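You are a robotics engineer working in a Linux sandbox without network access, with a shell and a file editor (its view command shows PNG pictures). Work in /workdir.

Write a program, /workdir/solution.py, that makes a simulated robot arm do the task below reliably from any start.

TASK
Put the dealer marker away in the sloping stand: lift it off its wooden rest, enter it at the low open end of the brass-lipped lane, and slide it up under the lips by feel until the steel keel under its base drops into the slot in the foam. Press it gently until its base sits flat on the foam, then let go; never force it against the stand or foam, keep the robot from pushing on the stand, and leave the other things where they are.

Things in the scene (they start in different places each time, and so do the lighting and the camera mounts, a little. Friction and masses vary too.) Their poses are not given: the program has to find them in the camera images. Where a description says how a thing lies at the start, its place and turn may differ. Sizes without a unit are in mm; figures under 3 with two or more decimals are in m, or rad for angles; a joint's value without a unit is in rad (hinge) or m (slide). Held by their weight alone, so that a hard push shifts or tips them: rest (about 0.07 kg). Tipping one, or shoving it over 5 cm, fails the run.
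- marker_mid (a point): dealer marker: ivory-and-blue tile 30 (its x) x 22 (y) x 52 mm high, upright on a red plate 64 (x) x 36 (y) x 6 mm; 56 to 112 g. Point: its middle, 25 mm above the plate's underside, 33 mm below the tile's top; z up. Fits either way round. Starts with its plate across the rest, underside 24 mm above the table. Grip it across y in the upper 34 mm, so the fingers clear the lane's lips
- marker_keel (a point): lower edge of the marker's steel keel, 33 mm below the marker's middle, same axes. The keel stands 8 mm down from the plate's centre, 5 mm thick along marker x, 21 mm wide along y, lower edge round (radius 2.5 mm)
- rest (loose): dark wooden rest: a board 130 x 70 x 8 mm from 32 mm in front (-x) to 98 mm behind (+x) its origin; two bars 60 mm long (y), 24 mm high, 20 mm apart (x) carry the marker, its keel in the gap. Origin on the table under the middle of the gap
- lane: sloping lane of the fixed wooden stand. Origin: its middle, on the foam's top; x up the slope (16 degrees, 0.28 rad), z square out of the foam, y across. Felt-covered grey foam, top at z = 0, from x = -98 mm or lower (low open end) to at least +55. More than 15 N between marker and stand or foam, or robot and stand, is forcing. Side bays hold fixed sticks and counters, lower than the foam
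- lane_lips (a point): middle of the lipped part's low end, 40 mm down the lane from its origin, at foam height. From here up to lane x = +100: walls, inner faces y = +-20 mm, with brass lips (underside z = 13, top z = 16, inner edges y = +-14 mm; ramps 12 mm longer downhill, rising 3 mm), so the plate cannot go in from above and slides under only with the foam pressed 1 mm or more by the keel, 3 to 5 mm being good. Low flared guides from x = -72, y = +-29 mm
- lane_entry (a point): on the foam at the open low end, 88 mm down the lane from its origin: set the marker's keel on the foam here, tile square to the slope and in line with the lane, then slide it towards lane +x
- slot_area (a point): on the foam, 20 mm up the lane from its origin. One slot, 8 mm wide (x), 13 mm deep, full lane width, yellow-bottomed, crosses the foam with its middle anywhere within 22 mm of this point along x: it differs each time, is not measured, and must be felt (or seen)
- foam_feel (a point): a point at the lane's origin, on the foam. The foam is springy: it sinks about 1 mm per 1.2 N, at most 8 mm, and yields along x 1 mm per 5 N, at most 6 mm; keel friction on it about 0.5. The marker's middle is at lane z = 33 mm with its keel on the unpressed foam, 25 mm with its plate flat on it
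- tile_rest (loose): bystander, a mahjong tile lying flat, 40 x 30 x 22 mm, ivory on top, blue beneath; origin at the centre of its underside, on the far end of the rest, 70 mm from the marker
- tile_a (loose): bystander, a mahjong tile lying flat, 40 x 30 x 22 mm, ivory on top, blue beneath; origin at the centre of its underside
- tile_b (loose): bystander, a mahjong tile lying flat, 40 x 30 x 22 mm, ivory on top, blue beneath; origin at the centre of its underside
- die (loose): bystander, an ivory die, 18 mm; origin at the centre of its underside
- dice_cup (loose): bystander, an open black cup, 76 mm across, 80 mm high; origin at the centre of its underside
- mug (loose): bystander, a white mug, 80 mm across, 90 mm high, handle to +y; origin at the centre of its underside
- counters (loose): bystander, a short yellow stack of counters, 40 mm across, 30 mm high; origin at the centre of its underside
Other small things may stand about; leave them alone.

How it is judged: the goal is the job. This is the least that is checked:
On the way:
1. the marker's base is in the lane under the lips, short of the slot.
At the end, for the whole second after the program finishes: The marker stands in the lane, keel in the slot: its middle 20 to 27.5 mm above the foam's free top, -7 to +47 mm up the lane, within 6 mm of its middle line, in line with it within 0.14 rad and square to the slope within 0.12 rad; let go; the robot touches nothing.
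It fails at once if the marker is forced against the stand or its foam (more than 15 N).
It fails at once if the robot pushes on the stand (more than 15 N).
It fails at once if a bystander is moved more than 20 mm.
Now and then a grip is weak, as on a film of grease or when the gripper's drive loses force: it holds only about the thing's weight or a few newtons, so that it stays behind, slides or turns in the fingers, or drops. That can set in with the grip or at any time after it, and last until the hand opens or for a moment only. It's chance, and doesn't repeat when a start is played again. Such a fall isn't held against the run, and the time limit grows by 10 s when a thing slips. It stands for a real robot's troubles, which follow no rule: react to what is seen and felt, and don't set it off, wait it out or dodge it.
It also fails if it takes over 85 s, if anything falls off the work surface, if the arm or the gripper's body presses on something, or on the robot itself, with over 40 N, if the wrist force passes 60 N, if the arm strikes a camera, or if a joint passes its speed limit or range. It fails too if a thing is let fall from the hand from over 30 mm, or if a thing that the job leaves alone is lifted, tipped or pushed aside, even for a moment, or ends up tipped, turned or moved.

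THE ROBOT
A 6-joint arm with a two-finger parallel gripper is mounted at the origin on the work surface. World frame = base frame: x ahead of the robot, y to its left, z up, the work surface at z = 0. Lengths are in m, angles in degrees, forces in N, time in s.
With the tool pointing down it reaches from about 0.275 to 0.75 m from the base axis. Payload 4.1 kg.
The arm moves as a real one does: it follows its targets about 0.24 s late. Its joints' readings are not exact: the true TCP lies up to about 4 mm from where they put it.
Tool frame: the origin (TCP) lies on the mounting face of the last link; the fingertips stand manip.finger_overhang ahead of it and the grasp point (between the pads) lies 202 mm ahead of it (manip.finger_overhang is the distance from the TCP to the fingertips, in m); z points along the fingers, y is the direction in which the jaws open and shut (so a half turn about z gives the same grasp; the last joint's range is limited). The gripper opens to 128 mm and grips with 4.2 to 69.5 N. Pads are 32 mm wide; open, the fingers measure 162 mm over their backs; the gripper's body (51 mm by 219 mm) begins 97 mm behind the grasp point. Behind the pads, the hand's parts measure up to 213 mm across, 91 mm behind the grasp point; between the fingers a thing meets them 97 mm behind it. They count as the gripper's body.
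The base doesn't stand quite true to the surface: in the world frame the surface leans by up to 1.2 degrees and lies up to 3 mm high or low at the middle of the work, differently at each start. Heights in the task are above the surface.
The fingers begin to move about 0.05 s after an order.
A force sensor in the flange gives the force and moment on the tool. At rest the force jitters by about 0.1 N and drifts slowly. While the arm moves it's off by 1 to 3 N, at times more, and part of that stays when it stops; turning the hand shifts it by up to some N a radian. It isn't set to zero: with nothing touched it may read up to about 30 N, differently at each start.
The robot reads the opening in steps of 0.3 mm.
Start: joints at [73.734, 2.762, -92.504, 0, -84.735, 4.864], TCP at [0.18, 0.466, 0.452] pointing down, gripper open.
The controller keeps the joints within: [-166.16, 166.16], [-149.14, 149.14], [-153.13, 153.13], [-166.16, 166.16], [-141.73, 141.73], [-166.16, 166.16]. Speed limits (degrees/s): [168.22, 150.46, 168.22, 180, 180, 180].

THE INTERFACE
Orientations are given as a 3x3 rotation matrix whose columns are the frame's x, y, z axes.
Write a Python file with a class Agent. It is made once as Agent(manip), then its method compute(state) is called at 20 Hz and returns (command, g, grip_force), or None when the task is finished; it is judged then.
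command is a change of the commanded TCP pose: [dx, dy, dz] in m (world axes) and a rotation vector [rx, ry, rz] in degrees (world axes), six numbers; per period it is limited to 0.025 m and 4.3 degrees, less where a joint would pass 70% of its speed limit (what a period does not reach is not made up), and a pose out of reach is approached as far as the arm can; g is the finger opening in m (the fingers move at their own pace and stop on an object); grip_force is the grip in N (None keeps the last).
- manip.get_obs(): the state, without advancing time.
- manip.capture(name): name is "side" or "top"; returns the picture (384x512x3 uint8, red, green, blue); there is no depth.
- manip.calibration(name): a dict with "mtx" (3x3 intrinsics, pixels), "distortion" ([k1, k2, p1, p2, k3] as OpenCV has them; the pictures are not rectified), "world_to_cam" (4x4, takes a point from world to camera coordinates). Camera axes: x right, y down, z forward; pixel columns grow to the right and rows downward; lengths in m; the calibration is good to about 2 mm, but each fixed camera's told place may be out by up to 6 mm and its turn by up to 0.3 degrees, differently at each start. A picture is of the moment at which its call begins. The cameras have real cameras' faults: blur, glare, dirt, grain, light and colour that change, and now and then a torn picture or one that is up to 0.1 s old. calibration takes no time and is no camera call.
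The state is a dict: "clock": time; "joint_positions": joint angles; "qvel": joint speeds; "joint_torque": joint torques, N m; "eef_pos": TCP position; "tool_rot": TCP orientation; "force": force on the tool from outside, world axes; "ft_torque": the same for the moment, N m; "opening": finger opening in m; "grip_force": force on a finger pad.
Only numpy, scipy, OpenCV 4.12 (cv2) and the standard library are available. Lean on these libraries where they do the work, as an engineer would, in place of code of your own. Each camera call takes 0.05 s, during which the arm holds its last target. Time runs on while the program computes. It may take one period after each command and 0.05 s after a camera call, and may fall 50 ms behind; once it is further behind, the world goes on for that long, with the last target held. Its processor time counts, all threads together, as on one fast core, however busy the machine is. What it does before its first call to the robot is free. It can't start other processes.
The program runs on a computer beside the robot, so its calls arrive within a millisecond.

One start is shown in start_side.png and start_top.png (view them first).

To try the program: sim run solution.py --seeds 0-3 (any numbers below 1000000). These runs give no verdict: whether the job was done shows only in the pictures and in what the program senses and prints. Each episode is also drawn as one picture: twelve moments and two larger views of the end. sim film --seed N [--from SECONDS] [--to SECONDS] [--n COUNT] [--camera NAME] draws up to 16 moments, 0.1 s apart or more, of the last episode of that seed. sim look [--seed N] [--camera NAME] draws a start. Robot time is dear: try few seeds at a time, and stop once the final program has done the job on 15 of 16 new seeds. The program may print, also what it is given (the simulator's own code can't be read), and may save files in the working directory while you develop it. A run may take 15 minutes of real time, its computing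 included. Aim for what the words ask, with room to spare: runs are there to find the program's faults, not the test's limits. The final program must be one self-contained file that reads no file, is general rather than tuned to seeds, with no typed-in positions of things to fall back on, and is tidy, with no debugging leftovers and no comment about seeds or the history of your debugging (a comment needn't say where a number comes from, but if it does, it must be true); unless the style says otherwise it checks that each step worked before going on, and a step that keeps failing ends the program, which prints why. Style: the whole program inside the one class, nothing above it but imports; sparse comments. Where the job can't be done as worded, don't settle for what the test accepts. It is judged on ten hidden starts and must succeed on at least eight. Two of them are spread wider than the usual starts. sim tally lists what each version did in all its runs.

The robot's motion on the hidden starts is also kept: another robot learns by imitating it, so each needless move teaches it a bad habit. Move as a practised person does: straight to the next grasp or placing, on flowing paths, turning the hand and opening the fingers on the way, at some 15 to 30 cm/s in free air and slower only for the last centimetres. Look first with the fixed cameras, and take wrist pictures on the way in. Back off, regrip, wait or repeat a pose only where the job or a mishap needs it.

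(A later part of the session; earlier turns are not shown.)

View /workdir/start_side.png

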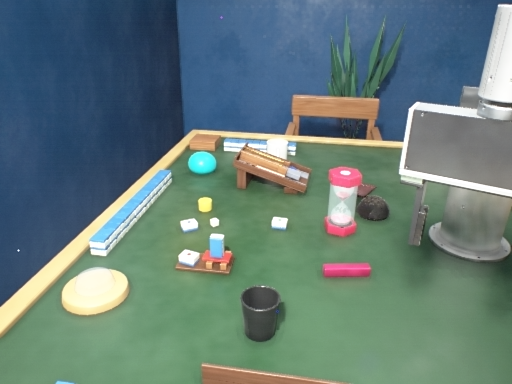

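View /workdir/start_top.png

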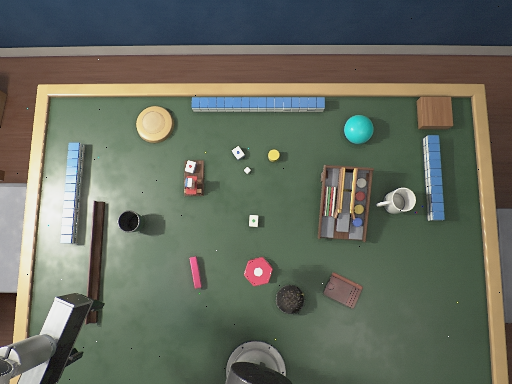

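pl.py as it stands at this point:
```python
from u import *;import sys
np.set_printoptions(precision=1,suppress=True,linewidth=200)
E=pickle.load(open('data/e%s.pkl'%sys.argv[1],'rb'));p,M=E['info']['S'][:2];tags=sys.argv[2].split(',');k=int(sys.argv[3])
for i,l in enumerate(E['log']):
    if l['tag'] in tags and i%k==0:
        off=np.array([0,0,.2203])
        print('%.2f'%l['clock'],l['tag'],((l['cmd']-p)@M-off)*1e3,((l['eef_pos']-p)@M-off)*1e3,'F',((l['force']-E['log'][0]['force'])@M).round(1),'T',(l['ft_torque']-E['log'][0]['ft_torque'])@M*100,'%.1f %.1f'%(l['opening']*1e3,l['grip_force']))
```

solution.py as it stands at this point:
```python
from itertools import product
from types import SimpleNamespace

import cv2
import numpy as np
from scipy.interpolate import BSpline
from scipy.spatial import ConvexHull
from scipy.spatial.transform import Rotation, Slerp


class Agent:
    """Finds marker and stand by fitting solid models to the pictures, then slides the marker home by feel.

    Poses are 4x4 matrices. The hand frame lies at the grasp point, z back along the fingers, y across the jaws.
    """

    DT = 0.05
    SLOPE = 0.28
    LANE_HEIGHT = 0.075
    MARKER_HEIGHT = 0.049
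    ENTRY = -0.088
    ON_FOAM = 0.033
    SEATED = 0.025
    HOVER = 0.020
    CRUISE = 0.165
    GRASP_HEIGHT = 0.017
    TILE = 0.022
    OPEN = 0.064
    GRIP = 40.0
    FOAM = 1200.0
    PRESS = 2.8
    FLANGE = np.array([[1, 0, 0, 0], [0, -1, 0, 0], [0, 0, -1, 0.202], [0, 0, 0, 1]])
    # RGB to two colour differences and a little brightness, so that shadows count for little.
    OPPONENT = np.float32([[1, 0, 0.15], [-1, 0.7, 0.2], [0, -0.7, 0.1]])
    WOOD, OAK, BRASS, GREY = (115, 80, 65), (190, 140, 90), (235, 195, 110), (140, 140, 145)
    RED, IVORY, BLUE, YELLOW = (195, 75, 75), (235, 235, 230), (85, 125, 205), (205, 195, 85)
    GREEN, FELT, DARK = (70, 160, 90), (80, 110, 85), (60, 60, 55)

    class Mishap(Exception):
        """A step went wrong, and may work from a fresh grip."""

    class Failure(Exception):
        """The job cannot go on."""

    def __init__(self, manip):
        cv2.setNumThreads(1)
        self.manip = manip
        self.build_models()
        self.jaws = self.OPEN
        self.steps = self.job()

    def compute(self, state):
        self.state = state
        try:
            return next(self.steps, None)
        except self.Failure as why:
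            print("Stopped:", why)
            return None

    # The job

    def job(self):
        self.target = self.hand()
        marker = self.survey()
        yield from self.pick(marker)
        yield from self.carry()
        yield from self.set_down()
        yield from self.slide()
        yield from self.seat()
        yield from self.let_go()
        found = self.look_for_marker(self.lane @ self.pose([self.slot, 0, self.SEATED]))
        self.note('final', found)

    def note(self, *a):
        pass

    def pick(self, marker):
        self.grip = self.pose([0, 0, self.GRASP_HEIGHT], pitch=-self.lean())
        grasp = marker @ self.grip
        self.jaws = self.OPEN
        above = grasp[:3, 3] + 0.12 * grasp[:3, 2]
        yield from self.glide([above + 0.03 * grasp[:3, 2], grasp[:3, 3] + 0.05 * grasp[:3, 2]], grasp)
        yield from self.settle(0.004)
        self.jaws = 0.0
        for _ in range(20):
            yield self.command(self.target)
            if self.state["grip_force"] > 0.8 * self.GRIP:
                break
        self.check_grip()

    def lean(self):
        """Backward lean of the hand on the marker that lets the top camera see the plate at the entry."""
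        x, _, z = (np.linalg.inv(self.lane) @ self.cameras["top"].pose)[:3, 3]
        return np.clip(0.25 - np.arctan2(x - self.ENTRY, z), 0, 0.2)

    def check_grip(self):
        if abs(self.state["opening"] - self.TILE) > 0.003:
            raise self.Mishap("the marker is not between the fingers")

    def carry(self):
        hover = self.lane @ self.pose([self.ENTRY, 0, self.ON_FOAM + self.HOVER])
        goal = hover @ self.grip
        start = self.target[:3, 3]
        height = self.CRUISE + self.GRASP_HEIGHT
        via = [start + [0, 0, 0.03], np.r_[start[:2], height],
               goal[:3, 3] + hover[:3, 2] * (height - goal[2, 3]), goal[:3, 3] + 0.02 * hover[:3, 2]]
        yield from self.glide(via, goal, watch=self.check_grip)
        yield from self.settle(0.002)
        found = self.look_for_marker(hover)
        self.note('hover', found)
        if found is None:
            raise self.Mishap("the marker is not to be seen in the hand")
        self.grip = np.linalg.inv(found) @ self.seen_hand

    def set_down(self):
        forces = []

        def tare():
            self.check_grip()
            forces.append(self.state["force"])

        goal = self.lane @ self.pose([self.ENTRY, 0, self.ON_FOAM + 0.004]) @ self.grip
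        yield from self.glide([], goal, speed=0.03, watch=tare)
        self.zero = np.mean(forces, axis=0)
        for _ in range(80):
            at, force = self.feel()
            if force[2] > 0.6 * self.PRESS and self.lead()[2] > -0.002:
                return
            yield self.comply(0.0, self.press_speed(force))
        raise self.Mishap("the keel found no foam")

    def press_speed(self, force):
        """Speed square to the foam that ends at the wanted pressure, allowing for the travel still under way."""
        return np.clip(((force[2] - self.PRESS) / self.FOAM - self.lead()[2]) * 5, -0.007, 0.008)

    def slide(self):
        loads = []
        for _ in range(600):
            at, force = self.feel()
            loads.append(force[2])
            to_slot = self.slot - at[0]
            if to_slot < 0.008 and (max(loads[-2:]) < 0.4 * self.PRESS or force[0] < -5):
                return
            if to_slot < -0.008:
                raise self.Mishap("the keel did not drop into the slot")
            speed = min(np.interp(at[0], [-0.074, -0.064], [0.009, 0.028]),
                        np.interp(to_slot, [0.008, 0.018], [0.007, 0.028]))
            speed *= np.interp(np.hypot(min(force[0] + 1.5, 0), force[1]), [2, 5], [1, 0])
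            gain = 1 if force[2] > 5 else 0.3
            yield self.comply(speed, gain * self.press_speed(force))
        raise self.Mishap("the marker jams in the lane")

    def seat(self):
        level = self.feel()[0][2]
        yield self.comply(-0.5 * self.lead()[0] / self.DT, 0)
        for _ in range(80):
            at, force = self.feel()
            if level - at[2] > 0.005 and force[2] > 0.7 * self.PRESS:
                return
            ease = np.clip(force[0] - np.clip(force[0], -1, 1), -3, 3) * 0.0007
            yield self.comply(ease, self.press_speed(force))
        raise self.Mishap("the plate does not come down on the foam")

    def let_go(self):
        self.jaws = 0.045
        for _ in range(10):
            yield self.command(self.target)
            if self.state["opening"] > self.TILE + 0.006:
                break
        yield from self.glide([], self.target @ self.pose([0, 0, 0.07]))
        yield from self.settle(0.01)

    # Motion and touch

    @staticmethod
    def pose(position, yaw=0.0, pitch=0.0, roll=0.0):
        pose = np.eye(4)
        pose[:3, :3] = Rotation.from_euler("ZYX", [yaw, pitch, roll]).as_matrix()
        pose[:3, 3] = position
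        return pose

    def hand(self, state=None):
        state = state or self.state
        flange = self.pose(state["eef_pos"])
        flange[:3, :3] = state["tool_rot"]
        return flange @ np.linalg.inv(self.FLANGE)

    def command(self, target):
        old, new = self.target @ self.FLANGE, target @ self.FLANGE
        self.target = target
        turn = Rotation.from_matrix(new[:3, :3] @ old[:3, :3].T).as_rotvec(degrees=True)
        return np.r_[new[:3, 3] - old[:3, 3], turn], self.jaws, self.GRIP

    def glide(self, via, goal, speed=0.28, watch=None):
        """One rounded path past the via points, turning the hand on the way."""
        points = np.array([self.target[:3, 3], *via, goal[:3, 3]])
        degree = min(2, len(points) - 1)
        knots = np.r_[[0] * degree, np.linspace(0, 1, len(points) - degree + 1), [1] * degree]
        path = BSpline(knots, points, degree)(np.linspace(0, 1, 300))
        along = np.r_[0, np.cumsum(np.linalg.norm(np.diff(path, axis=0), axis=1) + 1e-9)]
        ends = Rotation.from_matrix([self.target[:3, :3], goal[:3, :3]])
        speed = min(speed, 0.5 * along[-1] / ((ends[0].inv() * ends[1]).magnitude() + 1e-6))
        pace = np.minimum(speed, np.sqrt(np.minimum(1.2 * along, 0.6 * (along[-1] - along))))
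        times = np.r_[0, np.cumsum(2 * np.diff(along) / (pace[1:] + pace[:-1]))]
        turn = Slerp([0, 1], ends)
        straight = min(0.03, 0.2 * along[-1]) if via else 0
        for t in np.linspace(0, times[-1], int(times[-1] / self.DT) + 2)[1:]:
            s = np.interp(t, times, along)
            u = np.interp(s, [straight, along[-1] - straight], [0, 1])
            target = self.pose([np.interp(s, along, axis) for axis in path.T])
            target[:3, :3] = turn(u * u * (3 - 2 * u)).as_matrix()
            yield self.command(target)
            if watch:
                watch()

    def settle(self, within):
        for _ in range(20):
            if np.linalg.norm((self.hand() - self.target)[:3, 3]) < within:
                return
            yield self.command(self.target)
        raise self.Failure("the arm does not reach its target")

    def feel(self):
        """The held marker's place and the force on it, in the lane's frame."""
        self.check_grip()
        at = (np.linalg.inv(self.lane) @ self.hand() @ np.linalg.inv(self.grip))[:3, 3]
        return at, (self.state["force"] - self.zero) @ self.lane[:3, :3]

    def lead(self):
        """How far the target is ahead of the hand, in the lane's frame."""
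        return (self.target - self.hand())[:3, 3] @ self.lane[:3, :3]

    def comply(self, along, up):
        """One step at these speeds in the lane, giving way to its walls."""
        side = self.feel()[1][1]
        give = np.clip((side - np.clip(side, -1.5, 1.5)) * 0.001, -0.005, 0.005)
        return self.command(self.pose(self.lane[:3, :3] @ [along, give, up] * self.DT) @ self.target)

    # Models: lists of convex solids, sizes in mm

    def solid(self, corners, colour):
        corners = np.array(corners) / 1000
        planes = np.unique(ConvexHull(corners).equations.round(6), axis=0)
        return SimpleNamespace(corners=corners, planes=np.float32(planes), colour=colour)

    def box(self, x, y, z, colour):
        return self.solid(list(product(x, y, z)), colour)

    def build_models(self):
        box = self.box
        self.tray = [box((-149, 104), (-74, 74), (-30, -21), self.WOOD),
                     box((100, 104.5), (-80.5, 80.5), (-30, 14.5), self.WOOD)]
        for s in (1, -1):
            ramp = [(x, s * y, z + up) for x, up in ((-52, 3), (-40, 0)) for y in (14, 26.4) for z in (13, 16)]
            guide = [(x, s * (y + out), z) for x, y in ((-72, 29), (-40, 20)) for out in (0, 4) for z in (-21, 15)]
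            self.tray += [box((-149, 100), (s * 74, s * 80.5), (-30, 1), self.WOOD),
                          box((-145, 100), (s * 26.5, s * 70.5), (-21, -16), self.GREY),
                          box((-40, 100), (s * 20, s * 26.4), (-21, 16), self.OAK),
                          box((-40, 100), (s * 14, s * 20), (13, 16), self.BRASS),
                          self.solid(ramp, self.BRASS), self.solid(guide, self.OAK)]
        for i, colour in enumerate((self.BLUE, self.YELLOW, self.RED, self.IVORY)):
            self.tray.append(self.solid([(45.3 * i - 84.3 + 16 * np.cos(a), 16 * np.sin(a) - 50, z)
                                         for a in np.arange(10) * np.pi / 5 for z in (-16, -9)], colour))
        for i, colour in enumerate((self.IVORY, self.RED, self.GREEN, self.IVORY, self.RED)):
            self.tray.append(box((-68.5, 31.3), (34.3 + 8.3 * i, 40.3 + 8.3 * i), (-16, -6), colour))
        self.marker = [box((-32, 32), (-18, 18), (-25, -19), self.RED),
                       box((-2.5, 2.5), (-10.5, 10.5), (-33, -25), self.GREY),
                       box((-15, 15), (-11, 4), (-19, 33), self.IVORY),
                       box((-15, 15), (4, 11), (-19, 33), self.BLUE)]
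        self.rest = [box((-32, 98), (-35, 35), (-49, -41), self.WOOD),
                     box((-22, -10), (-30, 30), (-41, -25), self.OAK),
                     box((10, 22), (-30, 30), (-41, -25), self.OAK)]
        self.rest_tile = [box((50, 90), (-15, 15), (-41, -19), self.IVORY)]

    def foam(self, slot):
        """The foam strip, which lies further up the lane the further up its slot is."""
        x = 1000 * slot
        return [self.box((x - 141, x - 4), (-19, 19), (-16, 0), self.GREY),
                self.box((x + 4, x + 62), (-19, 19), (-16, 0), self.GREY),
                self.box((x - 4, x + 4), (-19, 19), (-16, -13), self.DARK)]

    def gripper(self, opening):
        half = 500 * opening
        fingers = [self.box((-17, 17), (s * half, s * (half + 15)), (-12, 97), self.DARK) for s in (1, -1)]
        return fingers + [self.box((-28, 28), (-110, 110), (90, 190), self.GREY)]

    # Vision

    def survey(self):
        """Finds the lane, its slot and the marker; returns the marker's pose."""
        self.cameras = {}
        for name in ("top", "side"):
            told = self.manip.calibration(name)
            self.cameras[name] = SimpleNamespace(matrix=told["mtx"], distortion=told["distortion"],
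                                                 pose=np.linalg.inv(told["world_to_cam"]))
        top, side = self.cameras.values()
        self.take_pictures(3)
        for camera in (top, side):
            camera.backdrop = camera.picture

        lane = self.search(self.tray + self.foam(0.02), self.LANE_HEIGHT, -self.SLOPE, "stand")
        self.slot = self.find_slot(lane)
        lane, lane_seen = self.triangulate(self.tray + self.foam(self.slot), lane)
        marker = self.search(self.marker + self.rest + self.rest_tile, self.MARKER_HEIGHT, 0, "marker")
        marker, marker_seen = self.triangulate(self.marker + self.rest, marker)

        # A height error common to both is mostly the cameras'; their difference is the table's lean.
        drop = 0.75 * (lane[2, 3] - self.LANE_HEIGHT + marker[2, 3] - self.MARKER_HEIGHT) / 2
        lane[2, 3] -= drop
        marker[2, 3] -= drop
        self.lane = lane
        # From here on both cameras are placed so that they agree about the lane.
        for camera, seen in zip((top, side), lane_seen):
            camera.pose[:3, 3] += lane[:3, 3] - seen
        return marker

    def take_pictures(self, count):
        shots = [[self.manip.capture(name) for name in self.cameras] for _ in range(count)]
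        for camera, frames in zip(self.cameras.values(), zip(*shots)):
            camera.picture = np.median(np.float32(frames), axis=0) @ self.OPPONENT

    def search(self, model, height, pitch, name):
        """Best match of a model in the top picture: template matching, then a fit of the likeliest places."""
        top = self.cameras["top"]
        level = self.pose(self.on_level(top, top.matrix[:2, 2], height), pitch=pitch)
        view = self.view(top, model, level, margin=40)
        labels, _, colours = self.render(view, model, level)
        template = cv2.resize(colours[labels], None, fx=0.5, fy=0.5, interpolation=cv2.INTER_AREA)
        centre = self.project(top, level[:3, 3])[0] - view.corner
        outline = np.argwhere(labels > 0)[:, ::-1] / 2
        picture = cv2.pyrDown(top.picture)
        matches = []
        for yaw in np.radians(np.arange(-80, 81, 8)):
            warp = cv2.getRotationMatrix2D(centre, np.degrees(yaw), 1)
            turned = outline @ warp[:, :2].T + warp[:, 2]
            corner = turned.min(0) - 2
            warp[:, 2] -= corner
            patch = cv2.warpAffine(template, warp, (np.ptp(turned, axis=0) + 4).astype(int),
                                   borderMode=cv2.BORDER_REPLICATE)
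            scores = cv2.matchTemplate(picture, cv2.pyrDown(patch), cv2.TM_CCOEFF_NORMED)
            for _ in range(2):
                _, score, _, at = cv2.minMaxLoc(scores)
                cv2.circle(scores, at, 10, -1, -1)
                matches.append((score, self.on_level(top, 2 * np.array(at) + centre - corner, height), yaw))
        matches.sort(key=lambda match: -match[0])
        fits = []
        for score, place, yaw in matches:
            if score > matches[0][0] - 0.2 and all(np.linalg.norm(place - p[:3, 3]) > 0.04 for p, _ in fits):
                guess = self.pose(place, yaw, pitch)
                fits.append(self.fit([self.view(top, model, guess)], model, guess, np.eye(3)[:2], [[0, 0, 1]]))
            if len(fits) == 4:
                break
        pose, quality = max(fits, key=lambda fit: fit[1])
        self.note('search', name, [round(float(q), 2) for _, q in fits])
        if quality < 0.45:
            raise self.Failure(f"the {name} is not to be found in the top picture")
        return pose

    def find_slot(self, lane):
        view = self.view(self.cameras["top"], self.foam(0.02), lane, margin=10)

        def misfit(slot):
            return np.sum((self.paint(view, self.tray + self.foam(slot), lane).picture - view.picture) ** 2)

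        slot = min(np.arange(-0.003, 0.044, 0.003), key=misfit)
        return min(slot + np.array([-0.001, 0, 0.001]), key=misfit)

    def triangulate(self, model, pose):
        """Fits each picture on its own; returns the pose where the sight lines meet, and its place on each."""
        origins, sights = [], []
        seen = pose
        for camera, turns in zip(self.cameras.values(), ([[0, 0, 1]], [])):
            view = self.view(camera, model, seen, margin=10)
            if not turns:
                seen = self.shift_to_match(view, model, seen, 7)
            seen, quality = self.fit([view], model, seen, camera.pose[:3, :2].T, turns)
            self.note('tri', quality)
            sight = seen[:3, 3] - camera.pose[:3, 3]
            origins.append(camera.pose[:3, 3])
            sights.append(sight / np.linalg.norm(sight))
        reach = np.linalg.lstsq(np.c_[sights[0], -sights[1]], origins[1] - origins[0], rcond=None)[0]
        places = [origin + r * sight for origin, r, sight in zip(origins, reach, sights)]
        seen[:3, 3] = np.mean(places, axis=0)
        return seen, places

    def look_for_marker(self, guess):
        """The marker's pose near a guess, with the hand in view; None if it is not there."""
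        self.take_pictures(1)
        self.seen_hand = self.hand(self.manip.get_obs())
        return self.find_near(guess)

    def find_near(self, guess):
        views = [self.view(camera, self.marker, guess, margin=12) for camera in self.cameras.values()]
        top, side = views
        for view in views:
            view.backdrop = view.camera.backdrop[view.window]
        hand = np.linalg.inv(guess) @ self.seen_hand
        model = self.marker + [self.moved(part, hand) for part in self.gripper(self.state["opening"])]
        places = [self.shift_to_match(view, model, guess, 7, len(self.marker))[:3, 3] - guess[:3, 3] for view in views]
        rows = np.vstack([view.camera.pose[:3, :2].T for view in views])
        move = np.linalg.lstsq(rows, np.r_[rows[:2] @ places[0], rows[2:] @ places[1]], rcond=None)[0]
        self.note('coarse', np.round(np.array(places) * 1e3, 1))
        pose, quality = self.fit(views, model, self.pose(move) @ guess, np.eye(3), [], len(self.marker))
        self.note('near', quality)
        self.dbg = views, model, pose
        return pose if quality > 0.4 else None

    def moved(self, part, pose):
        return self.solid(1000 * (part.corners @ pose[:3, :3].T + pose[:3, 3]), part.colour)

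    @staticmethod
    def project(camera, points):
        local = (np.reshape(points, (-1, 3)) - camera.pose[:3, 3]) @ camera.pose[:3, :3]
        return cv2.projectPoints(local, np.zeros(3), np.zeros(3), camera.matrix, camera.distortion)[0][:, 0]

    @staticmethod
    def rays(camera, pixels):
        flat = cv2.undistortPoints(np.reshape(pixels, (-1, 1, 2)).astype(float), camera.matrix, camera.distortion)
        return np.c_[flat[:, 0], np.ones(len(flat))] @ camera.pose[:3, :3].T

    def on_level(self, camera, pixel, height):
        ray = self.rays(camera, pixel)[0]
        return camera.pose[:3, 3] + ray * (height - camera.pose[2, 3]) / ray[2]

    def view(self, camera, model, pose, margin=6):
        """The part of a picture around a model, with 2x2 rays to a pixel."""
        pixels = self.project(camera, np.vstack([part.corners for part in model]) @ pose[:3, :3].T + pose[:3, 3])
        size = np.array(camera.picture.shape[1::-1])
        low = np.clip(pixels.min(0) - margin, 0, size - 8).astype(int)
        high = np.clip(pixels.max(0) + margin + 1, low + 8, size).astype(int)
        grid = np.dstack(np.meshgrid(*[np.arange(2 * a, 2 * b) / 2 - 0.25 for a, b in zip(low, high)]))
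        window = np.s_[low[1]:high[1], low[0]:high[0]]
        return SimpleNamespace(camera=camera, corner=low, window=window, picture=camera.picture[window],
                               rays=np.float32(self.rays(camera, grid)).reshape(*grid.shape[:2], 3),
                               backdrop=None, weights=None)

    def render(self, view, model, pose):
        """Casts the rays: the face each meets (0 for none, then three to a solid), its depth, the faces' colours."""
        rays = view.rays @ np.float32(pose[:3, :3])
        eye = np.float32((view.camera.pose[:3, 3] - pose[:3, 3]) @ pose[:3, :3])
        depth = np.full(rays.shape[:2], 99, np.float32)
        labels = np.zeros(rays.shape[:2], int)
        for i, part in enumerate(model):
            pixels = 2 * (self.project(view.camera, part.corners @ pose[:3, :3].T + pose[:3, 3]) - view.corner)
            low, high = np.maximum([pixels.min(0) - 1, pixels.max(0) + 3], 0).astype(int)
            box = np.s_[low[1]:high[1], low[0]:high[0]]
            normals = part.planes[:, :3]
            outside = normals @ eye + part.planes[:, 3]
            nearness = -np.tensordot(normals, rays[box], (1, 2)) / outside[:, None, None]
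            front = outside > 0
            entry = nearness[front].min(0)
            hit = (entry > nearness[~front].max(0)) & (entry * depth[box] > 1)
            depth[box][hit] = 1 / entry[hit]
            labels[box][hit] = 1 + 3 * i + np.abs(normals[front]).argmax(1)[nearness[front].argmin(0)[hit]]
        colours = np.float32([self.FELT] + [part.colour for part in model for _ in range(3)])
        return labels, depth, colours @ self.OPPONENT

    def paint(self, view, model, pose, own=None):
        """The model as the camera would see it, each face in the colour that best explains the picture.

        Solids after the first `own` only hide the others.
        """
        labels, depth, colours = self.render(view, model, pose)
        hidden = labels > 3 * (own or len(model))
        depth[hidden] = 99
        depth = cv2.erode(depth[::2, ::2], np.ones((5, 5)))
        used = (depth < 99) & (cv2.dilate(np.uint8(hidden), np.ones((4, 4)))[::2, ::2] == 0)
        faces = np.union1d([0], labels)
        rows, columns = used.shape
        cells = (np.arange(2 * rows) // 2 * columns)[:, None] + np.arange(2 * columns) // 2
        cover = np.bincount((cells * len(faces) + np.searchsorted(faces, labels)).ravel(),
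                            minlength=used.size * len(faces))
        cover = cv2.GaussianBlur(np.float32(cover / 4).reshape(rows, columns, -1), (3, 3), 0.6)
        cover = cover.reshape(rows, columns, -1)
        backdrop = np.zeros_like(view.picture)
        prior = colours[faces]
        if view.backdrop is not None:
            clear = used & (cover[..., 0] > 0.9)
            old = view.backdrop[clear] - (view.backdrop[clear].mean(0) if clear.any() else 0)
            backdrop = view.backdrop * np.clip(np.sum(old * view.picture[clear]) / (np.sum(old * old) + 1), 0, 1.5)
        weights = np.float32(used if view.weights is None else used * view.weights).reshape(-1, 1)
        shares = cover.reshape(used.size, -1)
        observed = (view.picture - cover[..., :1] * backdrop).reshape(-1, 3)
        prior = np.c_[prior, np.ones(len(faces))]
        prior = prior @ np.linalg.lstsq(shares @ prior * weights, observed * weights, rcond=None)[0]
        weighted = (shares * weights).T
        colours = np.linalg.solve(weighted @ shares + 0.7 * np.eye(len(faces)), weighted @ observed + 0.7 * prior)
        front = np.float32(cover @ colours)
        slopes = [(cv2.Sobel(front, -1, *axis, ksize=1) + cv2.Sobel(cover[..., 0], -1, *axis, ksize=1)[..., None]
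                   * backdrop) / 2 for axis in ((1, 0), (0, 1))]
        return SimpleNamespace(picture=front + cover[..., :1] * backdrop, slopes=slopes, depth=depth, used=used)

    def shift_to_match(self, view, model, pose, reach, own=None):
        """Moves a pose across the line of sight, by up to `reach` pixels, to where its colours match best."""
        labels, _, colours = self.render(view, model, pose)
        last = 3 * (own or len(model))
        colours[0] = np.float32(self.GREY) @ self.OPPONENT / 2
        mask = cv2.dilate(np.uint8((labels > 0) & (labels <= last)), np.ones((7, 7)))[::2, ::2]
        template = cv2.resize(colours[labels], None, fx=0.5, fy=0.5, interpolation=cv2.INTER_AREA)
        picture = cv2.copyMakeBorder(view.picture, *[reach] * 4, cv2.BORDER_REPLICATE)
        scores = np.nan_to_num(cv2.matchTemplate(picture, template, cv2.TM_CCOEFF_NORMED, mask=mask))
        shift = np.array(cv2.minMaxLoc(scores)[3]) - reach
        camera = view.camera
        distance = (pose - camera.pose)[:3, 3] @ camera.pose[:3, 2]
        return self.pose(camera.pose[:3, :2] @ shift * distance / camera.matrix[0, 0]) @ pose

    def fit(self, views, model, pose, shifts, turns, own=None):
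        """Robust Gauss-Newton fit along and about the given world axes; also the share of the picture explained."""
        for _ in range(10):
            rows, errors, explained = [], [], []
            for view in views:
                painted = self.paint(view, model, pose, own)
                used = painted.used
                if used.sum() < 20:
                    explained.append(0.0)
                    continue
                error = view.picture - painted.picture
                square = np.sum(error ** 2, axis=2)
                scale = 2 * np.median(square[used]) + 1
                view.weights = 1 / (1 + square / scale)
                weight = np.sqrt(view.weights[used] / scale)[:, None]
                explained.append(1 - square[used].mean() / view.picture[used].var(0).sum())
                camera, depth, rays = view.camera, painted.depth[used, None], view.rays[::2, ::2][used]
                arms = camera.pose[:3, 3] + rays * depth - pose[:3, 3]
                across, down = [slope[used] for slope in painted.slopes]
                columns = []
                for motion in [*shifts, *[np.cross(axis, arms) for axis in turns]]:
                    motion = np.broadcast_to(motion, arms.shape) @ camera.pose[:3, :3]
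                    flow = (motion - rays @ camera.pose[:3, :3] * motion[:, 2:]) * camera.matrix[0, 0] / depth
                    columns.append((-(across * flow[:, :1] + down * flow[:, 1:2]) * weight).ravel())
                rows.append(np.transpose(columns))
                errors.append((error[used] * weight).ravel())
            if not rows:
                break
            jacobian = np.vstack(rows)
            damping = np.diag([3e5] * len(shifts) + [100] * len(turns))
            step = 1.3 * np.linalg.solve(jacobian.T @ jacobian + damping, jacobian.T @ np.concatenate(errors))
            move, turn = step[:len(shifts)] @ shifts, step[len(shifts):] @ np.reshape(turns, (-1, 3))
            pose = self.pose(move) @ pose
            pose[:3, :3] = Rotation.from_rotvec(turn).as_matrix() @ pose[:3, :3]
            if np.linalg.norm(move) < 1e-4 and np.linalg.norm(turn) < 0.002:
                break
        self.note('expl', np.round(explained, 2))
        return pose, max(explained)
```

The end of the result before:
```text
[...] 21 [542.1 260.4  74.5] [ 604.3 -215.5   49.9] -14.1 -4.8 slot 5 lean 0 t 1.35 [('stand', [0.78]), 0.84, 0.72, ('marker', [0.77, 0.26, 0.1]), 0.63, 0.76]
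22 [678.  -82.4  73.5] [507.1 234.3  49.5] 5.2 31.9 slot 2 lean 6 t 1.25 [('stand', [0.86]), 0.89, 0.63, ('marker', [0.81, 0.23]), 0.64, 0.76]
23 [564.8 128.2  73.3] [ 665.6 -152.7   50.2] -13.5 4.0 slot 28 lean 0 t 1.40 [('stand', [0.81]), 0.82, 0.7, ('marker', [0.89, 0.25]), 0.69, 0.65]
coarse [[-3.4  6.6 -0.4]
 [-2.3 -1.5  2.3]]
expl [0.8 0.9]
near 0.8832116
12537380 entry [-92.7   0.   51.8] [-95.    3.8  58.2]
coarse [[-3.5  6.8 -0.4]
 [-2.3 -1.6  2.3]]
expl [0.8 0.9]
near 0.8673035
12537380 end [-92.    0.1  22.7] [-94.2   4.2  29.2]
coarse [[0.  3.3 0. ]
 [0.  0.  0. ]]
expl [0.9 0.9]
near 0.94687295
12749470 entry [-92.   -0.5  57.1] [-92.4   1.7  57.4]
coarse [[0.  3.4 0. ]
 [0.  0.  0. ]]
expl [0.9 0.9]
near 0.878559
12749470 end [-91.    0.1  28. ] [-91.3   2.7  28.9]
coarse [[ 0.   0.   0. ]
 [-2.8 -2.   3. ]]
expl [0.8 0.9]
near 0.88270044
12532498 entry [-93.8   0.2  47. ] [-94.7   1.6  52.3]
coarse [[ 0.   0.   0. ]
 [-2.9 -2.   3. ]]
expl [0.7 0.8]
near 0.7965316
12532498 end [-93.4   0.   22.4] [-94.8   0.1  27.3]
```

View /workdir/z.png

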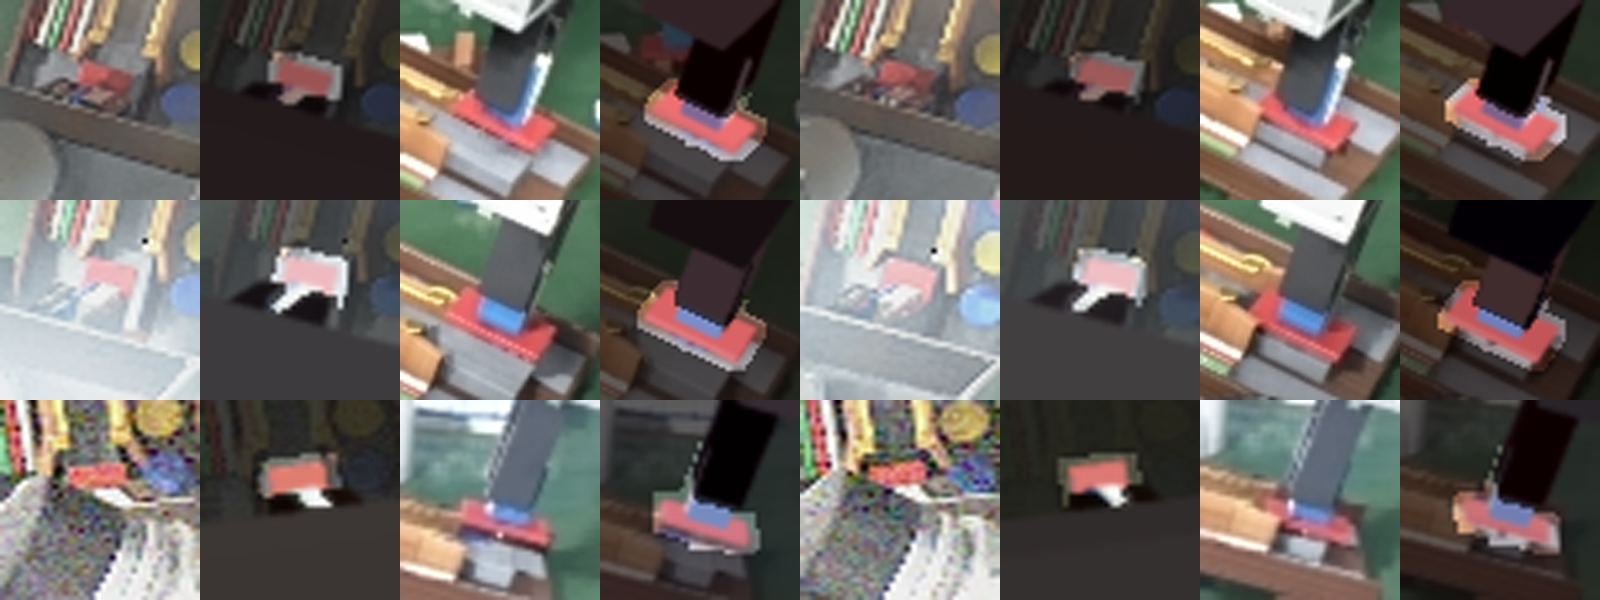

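```bash
cd /workdir; python3 - <<'E'
s=open('solution.py').read()
s=s.replace("self.triangulate(self.marker + self.rest, marker)","self.triangulate(self.marker + self.rest, marker, self.rest_tile)")
s=s.replace("def triangulate(self, model, pose):","def triangulate(self, model, pose, hiding=()):")
s=s.replace("self.fit([view], model, seen, camera.pose[:3, :2].T, turns)","self.fit([view], [*model, *hiding], seen, camera.pose[:3, :2].T, turns, len(model))")
s=s.replace("seen = self.shift_to_match(view, model, seen, 7)","seen = self.shift_to_match(view, [*model, *hiding], seen, 7)")
s=s.replace("box((50, 90), (-15, 15), (-41, -19), self.IVORY)","box((49, 91), (-17, 17), (-41, -19), self.IVORY)")
open('solution.py','w').write(s)
E
cat > wrap.txt <<'E'

import pickle, traceback
Base=Agent
class Agent(Base):
    def __init__(s,m):
        s.log=[];s.pics=[];s.notes=[];super().__init__(m)
    def note(s,*a):
        if a[0] in('hover','final','found') and a[1] is not None:
            q=np.linalg.inv(s.lane)@a[1];a=(a[0],(q[:3,3]*1e3).round(1),Rotation.from_matrix(q[:3,:3]).as_euler('ZYX',degrees=True).round(1))
        s.notes.append((round(s.state['clock'],2),)+a)
    def take_pictures(s,n):
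        super().take_pictures(n);s.pics.append((s.manip.get_obs(),{k:c.picture.astype(np.float16) for k,c in s.cameras.items()}))
    def compute(s,st):
        try: r=super().compute(st)
        except Exception: print(traceback.format_exc()[-500:]);r=None
        if r is None:
            cal={c:s.manip.calibration(c) for c in('top','side')};n='%08d'%int(abs(cal['top']['world_to_cam'][2,3])*1e7)
            pickle.dump(dict(log=s.log,pics=s.pics,cal=cal,notes=s.notes,lane=s.lane,slot=s.slot),open('data/r%s.pkl'%n,'wb'));print('ID',n)
            return r
        g=s.steps;tag=[]
        while g is not None: tag.append(g.gi_code.co_name);g=g.gi_yieldfrom
        s.log.append(dict(st,target=s.target,hand=s.hand(),grip=getattr(s,'grip',None),zero=getattr(s,'zero',None),tag='.'.join(tag[1:]),jaws=r[1]))
        return s.fault(r)
    def fault(s,r): return r
E
cat > go.sh <<'E'
cat solution.py wrap.txt $2 > dev.py; sim run dev.py --seeds $1 > run.log; python3 rep.py
E
cat > rep.py <<'E'
import re,os,pickle,numpy as np,itertools
np.set_printoptions(precision=1,suppress=True,linewidth=200)
for b in re.split(r'(?m)^(?=seed \d+:)',open('run.log').read())[1:]:
    s=int(re.match(r'seed (\d+)',b)[1]);m=re.search(r'ID (\d+)',b)
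    print(' '.join(l.strip() for l in b.splitlines() if not re.search('drawn|ID |printed|^\d+ run',l)).replace("peaks (forces smoothed over 0.04 s; joint_speed as a share of its limit):",""))
    if not m: continue
    os.rename(f'data/r{m[1]}.pkl',f'data/R{s}.pkl');E=pickle.load(open(f'data/R{s}.pkl','rb'));L=E['lane']
    o=[]
    for t,g in itertools.groupby(E['log'],lambda l:l['tag'].split('.')[0]):
        g=list(g);x='%s@%.1f'%(t,g[0]['clock'])
        if t in('set_down','slide','seat') and g[-1]['zero'] is not None:
            F=np.array([(l['force']-g[-1]['zero'])@L[:3,:3] for l in g]);at=(np.linalg.inv(L)@g[-1]['hand']@np.linalg.inv(g[-1]['grip']))[:3,3]*1e3
            x+=' |F|%.1f %s'%(np.linalg.norm(F,axis=1).max(),at)
        o.append(x)
    print('    slot %.0f'%(E['slot']*1e3),'; '.join(o),'mingrip %.0f'%min([l['grip_force'] for l in E['log'] if l['tag'][:3] in('car','set','sli','sea')]+[99]))
    print('    ',' '.join(' '.join(str(x) for x in n) +';' for n in E['notes'] if n[1] in('hover','final','found','mishap','near')))
E
cat > pl.py <<'E'
import pickle,sys,numpy as np
np.set_printoptions(precision=1,suppress=True,linewidth=200)
E=pickle.load(open('data/R%s.pkl'%sys.argv[1],'rb'));L=E['lane'];t0,t1=map(float,sys.argv[2:4]);k=int(sys.argv[4]);z=None
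for i,l in enumerate(E['log']):
    if t0<=l['clock']<=t1 and i%k==0:
        G=np.linalg.inv(l['grip']);f=lambda h:(np.linalg.inv(L)@h@G)[:3,3]*1e3
        if z is None:z=l
        print('%.2f'%l['clock'],l['tag'],f(l['target']),f(l['hand']),'F',(l['force']-(z['force'] if l['zero'] is None else l['zero']))@L[:3,:3],'T',(l['ft_torque']-z['ft_torque'])@L[:3,:3]*100,'%.1f %.1f'%(l['opening']*1e3,l['grip_force']))
E
bash go.sh 0,9,11,22; python3 pl.py 0 7 30 3
```

```text
seed 0: ran (19.45 s, 0.85 s of it while the program computed)  {'wrist_N': 10.15, 'joint_speed': 0.43}
    slot 21 pick@0.0; carry@5.1; set_down@7.4 |F|1.6 [-87.9   0.   33.4]; slide@9.4 |F|4.7 [18.8  0.1 31.6]; seat@15.4 |F|2.3 [19.9  0.  24.6]; let_go@17.0 mingrip 40
     7.39 near 0.90469044; 7.39 hover [-90.5   3.7  56.1] [-0.  0.  0.]; 17.99 near 0.8771452; 17.99 final [21.8 -3.3 26.3] [-0.  0.  0.];
seed 9: ran (20.04 s, 0.89 s of it while the program computed)  {'wrist_N': 7.9, 'joint_speed': 0.26}
    slot 30 pick@0.0; carry@4.7; set_down@7.8 |F|1.3 [-87.8  -0.1  32.7]; slide@9.8 |F|4.0 [27.2 -0.1 29.4]; seat@16.0 |F|2.0 [28.2 -0.2 22.6]; let_go@17.6 mingrip 40
     7.79 near 0.89601016; 7.79 hover [-88.3   0.9  49.2] [-0.  0. -0.]; 18.59 near 0.8363338; 18.59 final [ 26.6 -15.2  20.4] [-0.  0. -0.];
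seed 11: ran (21.52 s, 1.32 s of it while the program computed)  {'wrist_N': 7.64, 'joint_speed': 0.24}
    slot 24 pick@0.0; carry@5.9; set_down@9.3 |F|1.6 [-87.4   0.3  31.3]; slide@11.9 |F|4.1 [17.2  0.3 31.6]; seat@17.4 |F|2.6 [19.5  0.3 24.9]; let_go@19.1 mingrip 40
     9.32 near 0.9237228; 9.32 hover [-88.8   2.8  51.6] [-0.  0.  0.]; 20.07 near 0.85501486; 20.07 final [19.9 -1.1 26.6] [-0.  0.  0.];
seed 22: ran (18.41 s, 0.61 s of it while the program computed)  {'wrist_N': 12.89, 'joint_speed': 0.2} Traceback (most recent call last): File "/workdir/dev.py", line 558, in compute try: r=super().compute(st) ~~~~~~~~~~~~~~~^^^^ File "/workdir/dev.py", line 55, in compute return next(self.steps, None) File "/workdir/dev.py", line 69, in job yield from self.seat() File "/workdir/dev.py", line 162, in seat raise self.Mishap("the plate does not come down on the foam") program.Agent.Mishap: the plate does not come down on the foam 
    slot 2 pick@0.0; carry@3.9; set_down@6.6 |F|1.6 [-87.9  -0.   33.7]; slide@8.3 |F|5.4 [-6.9  0.1 29.9]; seat@13.1 |F|8.2 [-4.7 -0.1 29.7] mingrip 15
     6.56 near 0.9073892; 6.56 hover [-87.7   0.8  52.4] [ 0.  0. -0.];
7.09 carry.glide [-88.   -0.   53.4] [-87.2  -0.5  70.1] F [0. 0. 0.] T [0. 0. 0.] 21.9 39.8
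7.24 carry.settle [-88.  -0.  53.] [-88.2  -1.2  58.4] F [ 1.2  0.  -2.5] T [-1.  -2.7 -1.5] 21.9 39.8
7.39 set_down.glide [-91.2   3.5  53.9] [-90.9   3.2  56.4] F [ 1.  -0.7 -0.2] T [-2.5 -2.6  0.4] 21.9 39.8
7.64 set_down.glide [-90.4   2.6  49.7] [-90.4   4.   55.7] F [ 1.3 -0.2 -0.9] T [-0.3 -3.5  0.3] 21.9 39.8
7.79 set_down.glide [-89.6   1.7  45.4] [-90.3   3.8  53.2] F [ 1.   0.4 -0.6] T [ 0.6 -2.3  1.1] 21.9 39.8
7.94 set_down.glide [-88.8   0.9  41.2] [-90.2   2.5  48.8] F [ 0.6 -0.6 -0.3] T [-3.5 -2.3  1.4] 21.9 39.8
8.09 set_down.glide [-88.1   0.1  37.3] [-89.6   1.4  44.4] F [ 0.8  0.3 -0. ] T [ 0.6 -2.1  0.8] 21.9 39.8
8.24 set_down [-88.   -0.   37.7] [-88.7   0.6  40.5] F [-0.2 -0.8  0.5] T [-4.9 -1.8 -0.9] 21.9 39.8
8.39 set_down [-88.  -0.  37.] [-88.5  -0.2  37.8] F [-0.4 -0.9  0.2] T [-2.6 -2.2 -0. ] 21.9 39.8
8.54 set_down [-88.   -0.   36.1] [-88.    0.1  37.6] F [ 0.  -0.1 -0. ] T [-0.1 -2.3 -0.2] 21.9 39.8
8.69 set_down [-88.    0.   35.4] [-87.7   0.3  37.2] F [-0.4 -0.6  0.1] T [-2.4 -2.2 -1.5] 21.9 39.8
8.84 set_down [-88.    0.   34.6] [-87.9   0.1  36.1] F [-0.3 -0.2 -0.2] T [-1.5 -1.8 -0.6] 21.9 39.8
8.99 set_down [-88.   -0.   33.8] [-88.   -0.   35.2] F [-0.1 -0.9  0.5] T [-3.1 -2.3  0.6] 21.9 39.8
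9.14 set_down [-88.   -0.   33.2] [-88.    0.   34.5] F [-0.3 -0.7  0.6] T [-2.8  1.6 -0.9] 21.9 39.8
9.29 set_down [-88.   -0.   32.8] [-87.9   0.   33.8] F [ 0.1 -0.7  1.1] T [-2.7 -0.5 -0.4] 21.9 39.7
9.44 slide [-87.6  -0.   32.6] [-87.9   0.   33.2] F [-0.5 -0.5  1.9] T [-1.6  3.7 -0.9] 21.9 39.7
9.59 slide [-86.2  -0.   32.4] [-87.9  -0.   32.8] F [-0.1 -0.6  1.8] T [ 0.2  3.5 -1.2] 21.9 39.8
9.74 slide [-84.8  -0.   32.3] [-87.6  -0.4  32.3] F [-0.9 -0.9  2. ] T [ 0.7 12.1 -1.5] 21.9 39.7
9.89 slide [-83.5  -0.   32.2] [-85.9  -0.3  32.2] F [-1.3 -1.3  2.6] T [-5.1 15.6  0.3] 21.9 39.7
10.04 slide [-82.2  -0.   32.1] [-84.4  -0.1  32.2] F [-1.6 -0.7  2.1] T [-5.2 16.3 -0. ] 21.9 39.7
10.19 slide [-80.8  -0.   32. ] [-83.1   0.1  32.2] F [-0.8  0.1  2.3] T [-4.5 14.8 -0.7] 21.9 39.7
10.34 slide [-79.5  -0.   31.9] [-81.7   0.1  32.1] F [-1.  -0.8  2. ] T [-3.3 16.4 -1. ] 21.9 39.7
10.49 slide [-78.1  -0.   31.8] [-80.5   0.1  32. ] F [-1.2 -0.3  1.9] T [-0.9 16.2  0.2] 21.9 39.7
10.64 slide [-76.8  -0.   31.8] [-79.2   0.   31.9] F [-0.7 -1.1  2.2] T [-2.4 16.1 -0.4] 21.9 39.7
10.79 slide [-75.4  -0.   31.8] [-77.9   0.   31.8] F [-1.6 -1.1  2.9] T [-2.9 18.7  0.5] 21.9 39.7
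10.94 slide [-74.1  -0.   31.7] [-76.5  -0.   31.8] F [-1.3 -0.5  2. ] T [-2.3 21.4  0.8] 21.9 39.7
11.09 slide [-72.7  -0.   31.6] [-75.2   0.   31.8] F [-1.4 -0.8  2. ] T [-4.6 20.6  0. ] 21.9 39.7
11.24 slide [-71.3  -0.   31.5] [-73.8   0.   31.7] F [-1.9 -0.8  1.8] T [-5.1 21.6 -0.4] 21.9 39.7
11.39 slide [-69.7   0.   31.4] [-72.5  -0.   31.6] F [-1.8 -0.6  2.6] T [-3.  24.1  0.7] 21.9 39.7
11.54 slide [-67.6   0.   31.3] [-71.   -0.   31.5] F [-1.4 -0.4  2.2] T [-1.7 21.7 -0.7] 21.9 39.7
11.69 slide [-65.1   0.   31.4] [-69.3  -0.   31.4] F [-1.3 -0.9  3.3] T [-3.6 24.5 -0.6] 21.9 39.7
11.84 slide [-62.    0.   31.3] [-67.1  -0.   31.4] F [-1.4 -1.1  2.5] T [-4.5 25.  -0.2] 21.9 39.7
11.99 slide [-58.2   0.   31.2] [-64.5  -0.   31.4] F [-1.3 -0.4  2.4] T [-2.1 27.  -0.6] 21.9 39.7
12.14 slide [-54.   -0.   31.2] [-61.2  -0.   31.3] F [-1.3 -0.6  2.3] T [-3.8 29.9 -1.9] 21.9 39.7
12.29 slide [-49.8   0.   31.2] [-57.4  -0.   31.2] F [-2.4 -0.   2.9] T [-1.  34.8  0.5] 21.9 39.7
12.44 slide [-45.6   0.   31.3] [-53.2  -0.   31.2] F [-2.3  0.2  3.2] T [-0.1 33.  -0.5] 21.9 39.7
12.59 slide [-41.4   0.   31.3] [-49.1  -0.   31.2] F [-2.1  0.3  3. ] T [-1.  34.6  0.5] 21.9 39.7
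12.74 slide [-37.2   0.   31.4] [-44.9  -0.   31.3] F [-1.6 -0.3  3.5] T [-0.7 33.9  0.8] 21.9 39.7
12.89 slide [-33.    0.   31.4] [-40.7   0.   31.4] F [-1.9 -1.1  3. ] T [-3.8 34.1  0.7] 21.9 39.7
13.04 slide [-28.8  -0.   31.4] [-36.5   0.   31.4] F [-1.  -0.7  3.1] T [-3.5 32.3 -0.2] 21.9 39.7
13.19 slide [-24.6  -0.   31.5] [-32.3   0.   31.4] F [-1.6 -0.2  3.3] T [-2.  32.   0.7] 21.9 39.7
13.34 slide [-20.4  -0.   31.4] [-28.1   0.   31.4] F [-2.3 -0.6  3.3] T [-3.7 35.1  1.8] 21.9 39.7
13.49 slide [-16.2  -0.   31.5] [-23.9   0.   31.4] F [-2.9 -0.3  3.1] T [-2.  34.7  0.5] 21.9 39.7
13.64 slide [-12.   -0.   31.4] [-19.7  -0.   31.4] F [-2.  -1.5  2. ] T [-6.6 32.7 -0.5] 21.9 39.7
13.79 slide [-7.8 -0.  31.5] [-15.5   0.   31.5] F [-1.8 -1.   3.3] T [-1.7 31.6  0.3] 21.9 39.7
13.94 slide [-3.6 -0.  31.5] [-11.3  -0.   31.4] F [-3.2 -0.9  3.1] T [-3.9 36.8  0.7] 21.9 39.7
14.09 slide [ 0.6 -0.  31.6] [-7.1 -0.  31.5] F [-2.4 -0.5  3.5] T [-2.2 33.   0.6] 21.9 39.7
14.24 slide [ 4.8 -0.  31.6] [-2.9 -0.  31.6] F [-1.9 -0.7  3. ] T [-1.9 30.3  0.2] 21.9 39.7
14.39 slide [ 9.  -0.  31.6] [ 1.3  0.  31.6] F [-1.4 -1.   2.6] T [-4.9 28.2  1.2] 21.9 39.7
14.54 slide [12.8 -0.  31.5] [ 5.5  0.  31.6] F [-2.1 -0.9  2.5] T [-3.4 32.   1. ] 21.9 39.7
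14.69 slide [15.4 -0.  31.4] [ 9.6  0.  31.5] F [-1.8 -0.2  2.3] T [-1.8 28.9  1.2] 21.9 39.7
14.84 slide [16.7 -0.  31.4] [13.1  0.  31.4] F [-1.8 -0.6  2.7] T [-1.6 25.9 -0. ] 21.9 39.7
14.99 slide [17.8 -0.  31.4] [15.4 -0.  31.3] F [-1.6 -0.4  3. ] T [-1.4 24.5  2.1] 21.9 39.7
15.14 slide [18.8 -0.  31.5] [16.7 -0.  31.4] F [-2.4 -0.7  3.2] T [-3.1 24.  -0.3] 21.9 39.7
15.29 slide [19.9 -0.  31.4] [18.2  0.1 31.5] F [ 1.2 -0.5  1.4] T [ -6.9 -47.3  -1.6] 21.9 39.8
15.44 seat [19.6 -0.  30.9] [19.3  0.1 31.6] F [ 0.5 -0.9  0.6] T [ -4.  -30.1  -0.5] 21.9 39.8
15.59 seat [19.6 -0.  29.9] [19.8 -0.  31.2] F [ 1.  -1.  -0.1] T [ -2.4 -37.2  -0.5] 21.9 39.8
15.74 seat [19.7 -0.  29. ] [19.6 -0.1 30.8] F [ 2.3 -0.1  0.1] T [ -1.6 -52.7  -1.4] 21.9 39.8
15.89 seat [19.8 -0.  28.3] [19.8  0.  30. ] F [ 1.  -0.2 -0.1] T [ -1.5 -40.   -0.6] 21.9 39.8
16.04 seat [19.8 -0.  27.6] [19.8  0.1 29. ] F [ 1.4 -0.5  0.1] T [ -3.1 -39.6  -0.5] 21.9 39.8
16.19 seat [19.8 -0.  26.7] [19.8  0.2 28.2] F [ 1.6 -0.1 -0.2] T [ -2.  -43.9   0. ] 21.9 39.8
16.34 seat [19.8 -0.  26.2] [19.7  0.2 27.5] F [ 1.3 -0.8  0.8] T [ -1.9 -46.1  -1.2] 21.9 39.8
16.49 seat [19.9 -0.  25.4] [19.8  0.1 26.7] F [ 1.4 -0.2 -0. ] T [ -0.6 -42.6  -0.7] 21.9 39.8
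16.64 seat [19.9 -0.  24.6] [19.8  0.  26.1] F [0.9 0.1 0.3] T [ -1.4 -37.6  -1.5] 21.9 39.8
16.79 seat [19.9 -0.  24. ] [19.9  0.  25.3] F [ 0.7 -0.4  0.3] T [  0.1 -31.   -0.8] 21.9 39.8
16.94 seat [19.9 -0.  23.8] [19.9  0.  24.6] F [ 1.1 -1.   1.5] T [ -2.6 -32.6  -0.9] 21.9 39.8
17.09 let_go [19.9 -0.  23.8] [19.8 -0.1 24.1] F [ 0.6 -0.5  1.3] T [-1.2 -7.5 -0.3] 26.6 0.0
17.24 let_go.glide [19.7 -0.  30.3] [19.5 -0.2 23.6] F [ 0.2 -0.5  0.7] T [-2.4 -8.2  0.3] 43.8 0.0
17.39 let_go.glide [18.9 -0.  49.8] [19.2 -0.7 24.3] F [ 0.9 -0.8 -0.4] T [-2.4 -9.1 -1.1] 45.0 0.0
17.54 let_go.glide [18.1 -0.  70.5] [17.8 -2.1 33.4] F [-0.5  0.6 -2.2] T [-1.5 -4.2  0.1] 45.0 0.0
17.69 let_go.glide [17.5 -0.1 84.7] [19.1 -0.4 54.5] F [-1.4  0.1  0.5] T [ 0.5 -6.4  0.8] 45.0 0.0
17.84 let_go.glide [17.2 -0.1 92.3] [20.1  0.9 74.6] F [0.4 0.4 0.6] T [-1.6 -7.2 -0.3] 45.0 0.0
/workdir/rep.py:5: SyntaxWarning: invalid escape sequence '\d'
  print(' '.join(l.strip() for l in b.splitlines() if not re.search('drawn|ID |printed|^\d+ run',l)).replace("peaks (forces smoothed over 0.04 s; joint_speed as a share of its limit):",""))
```

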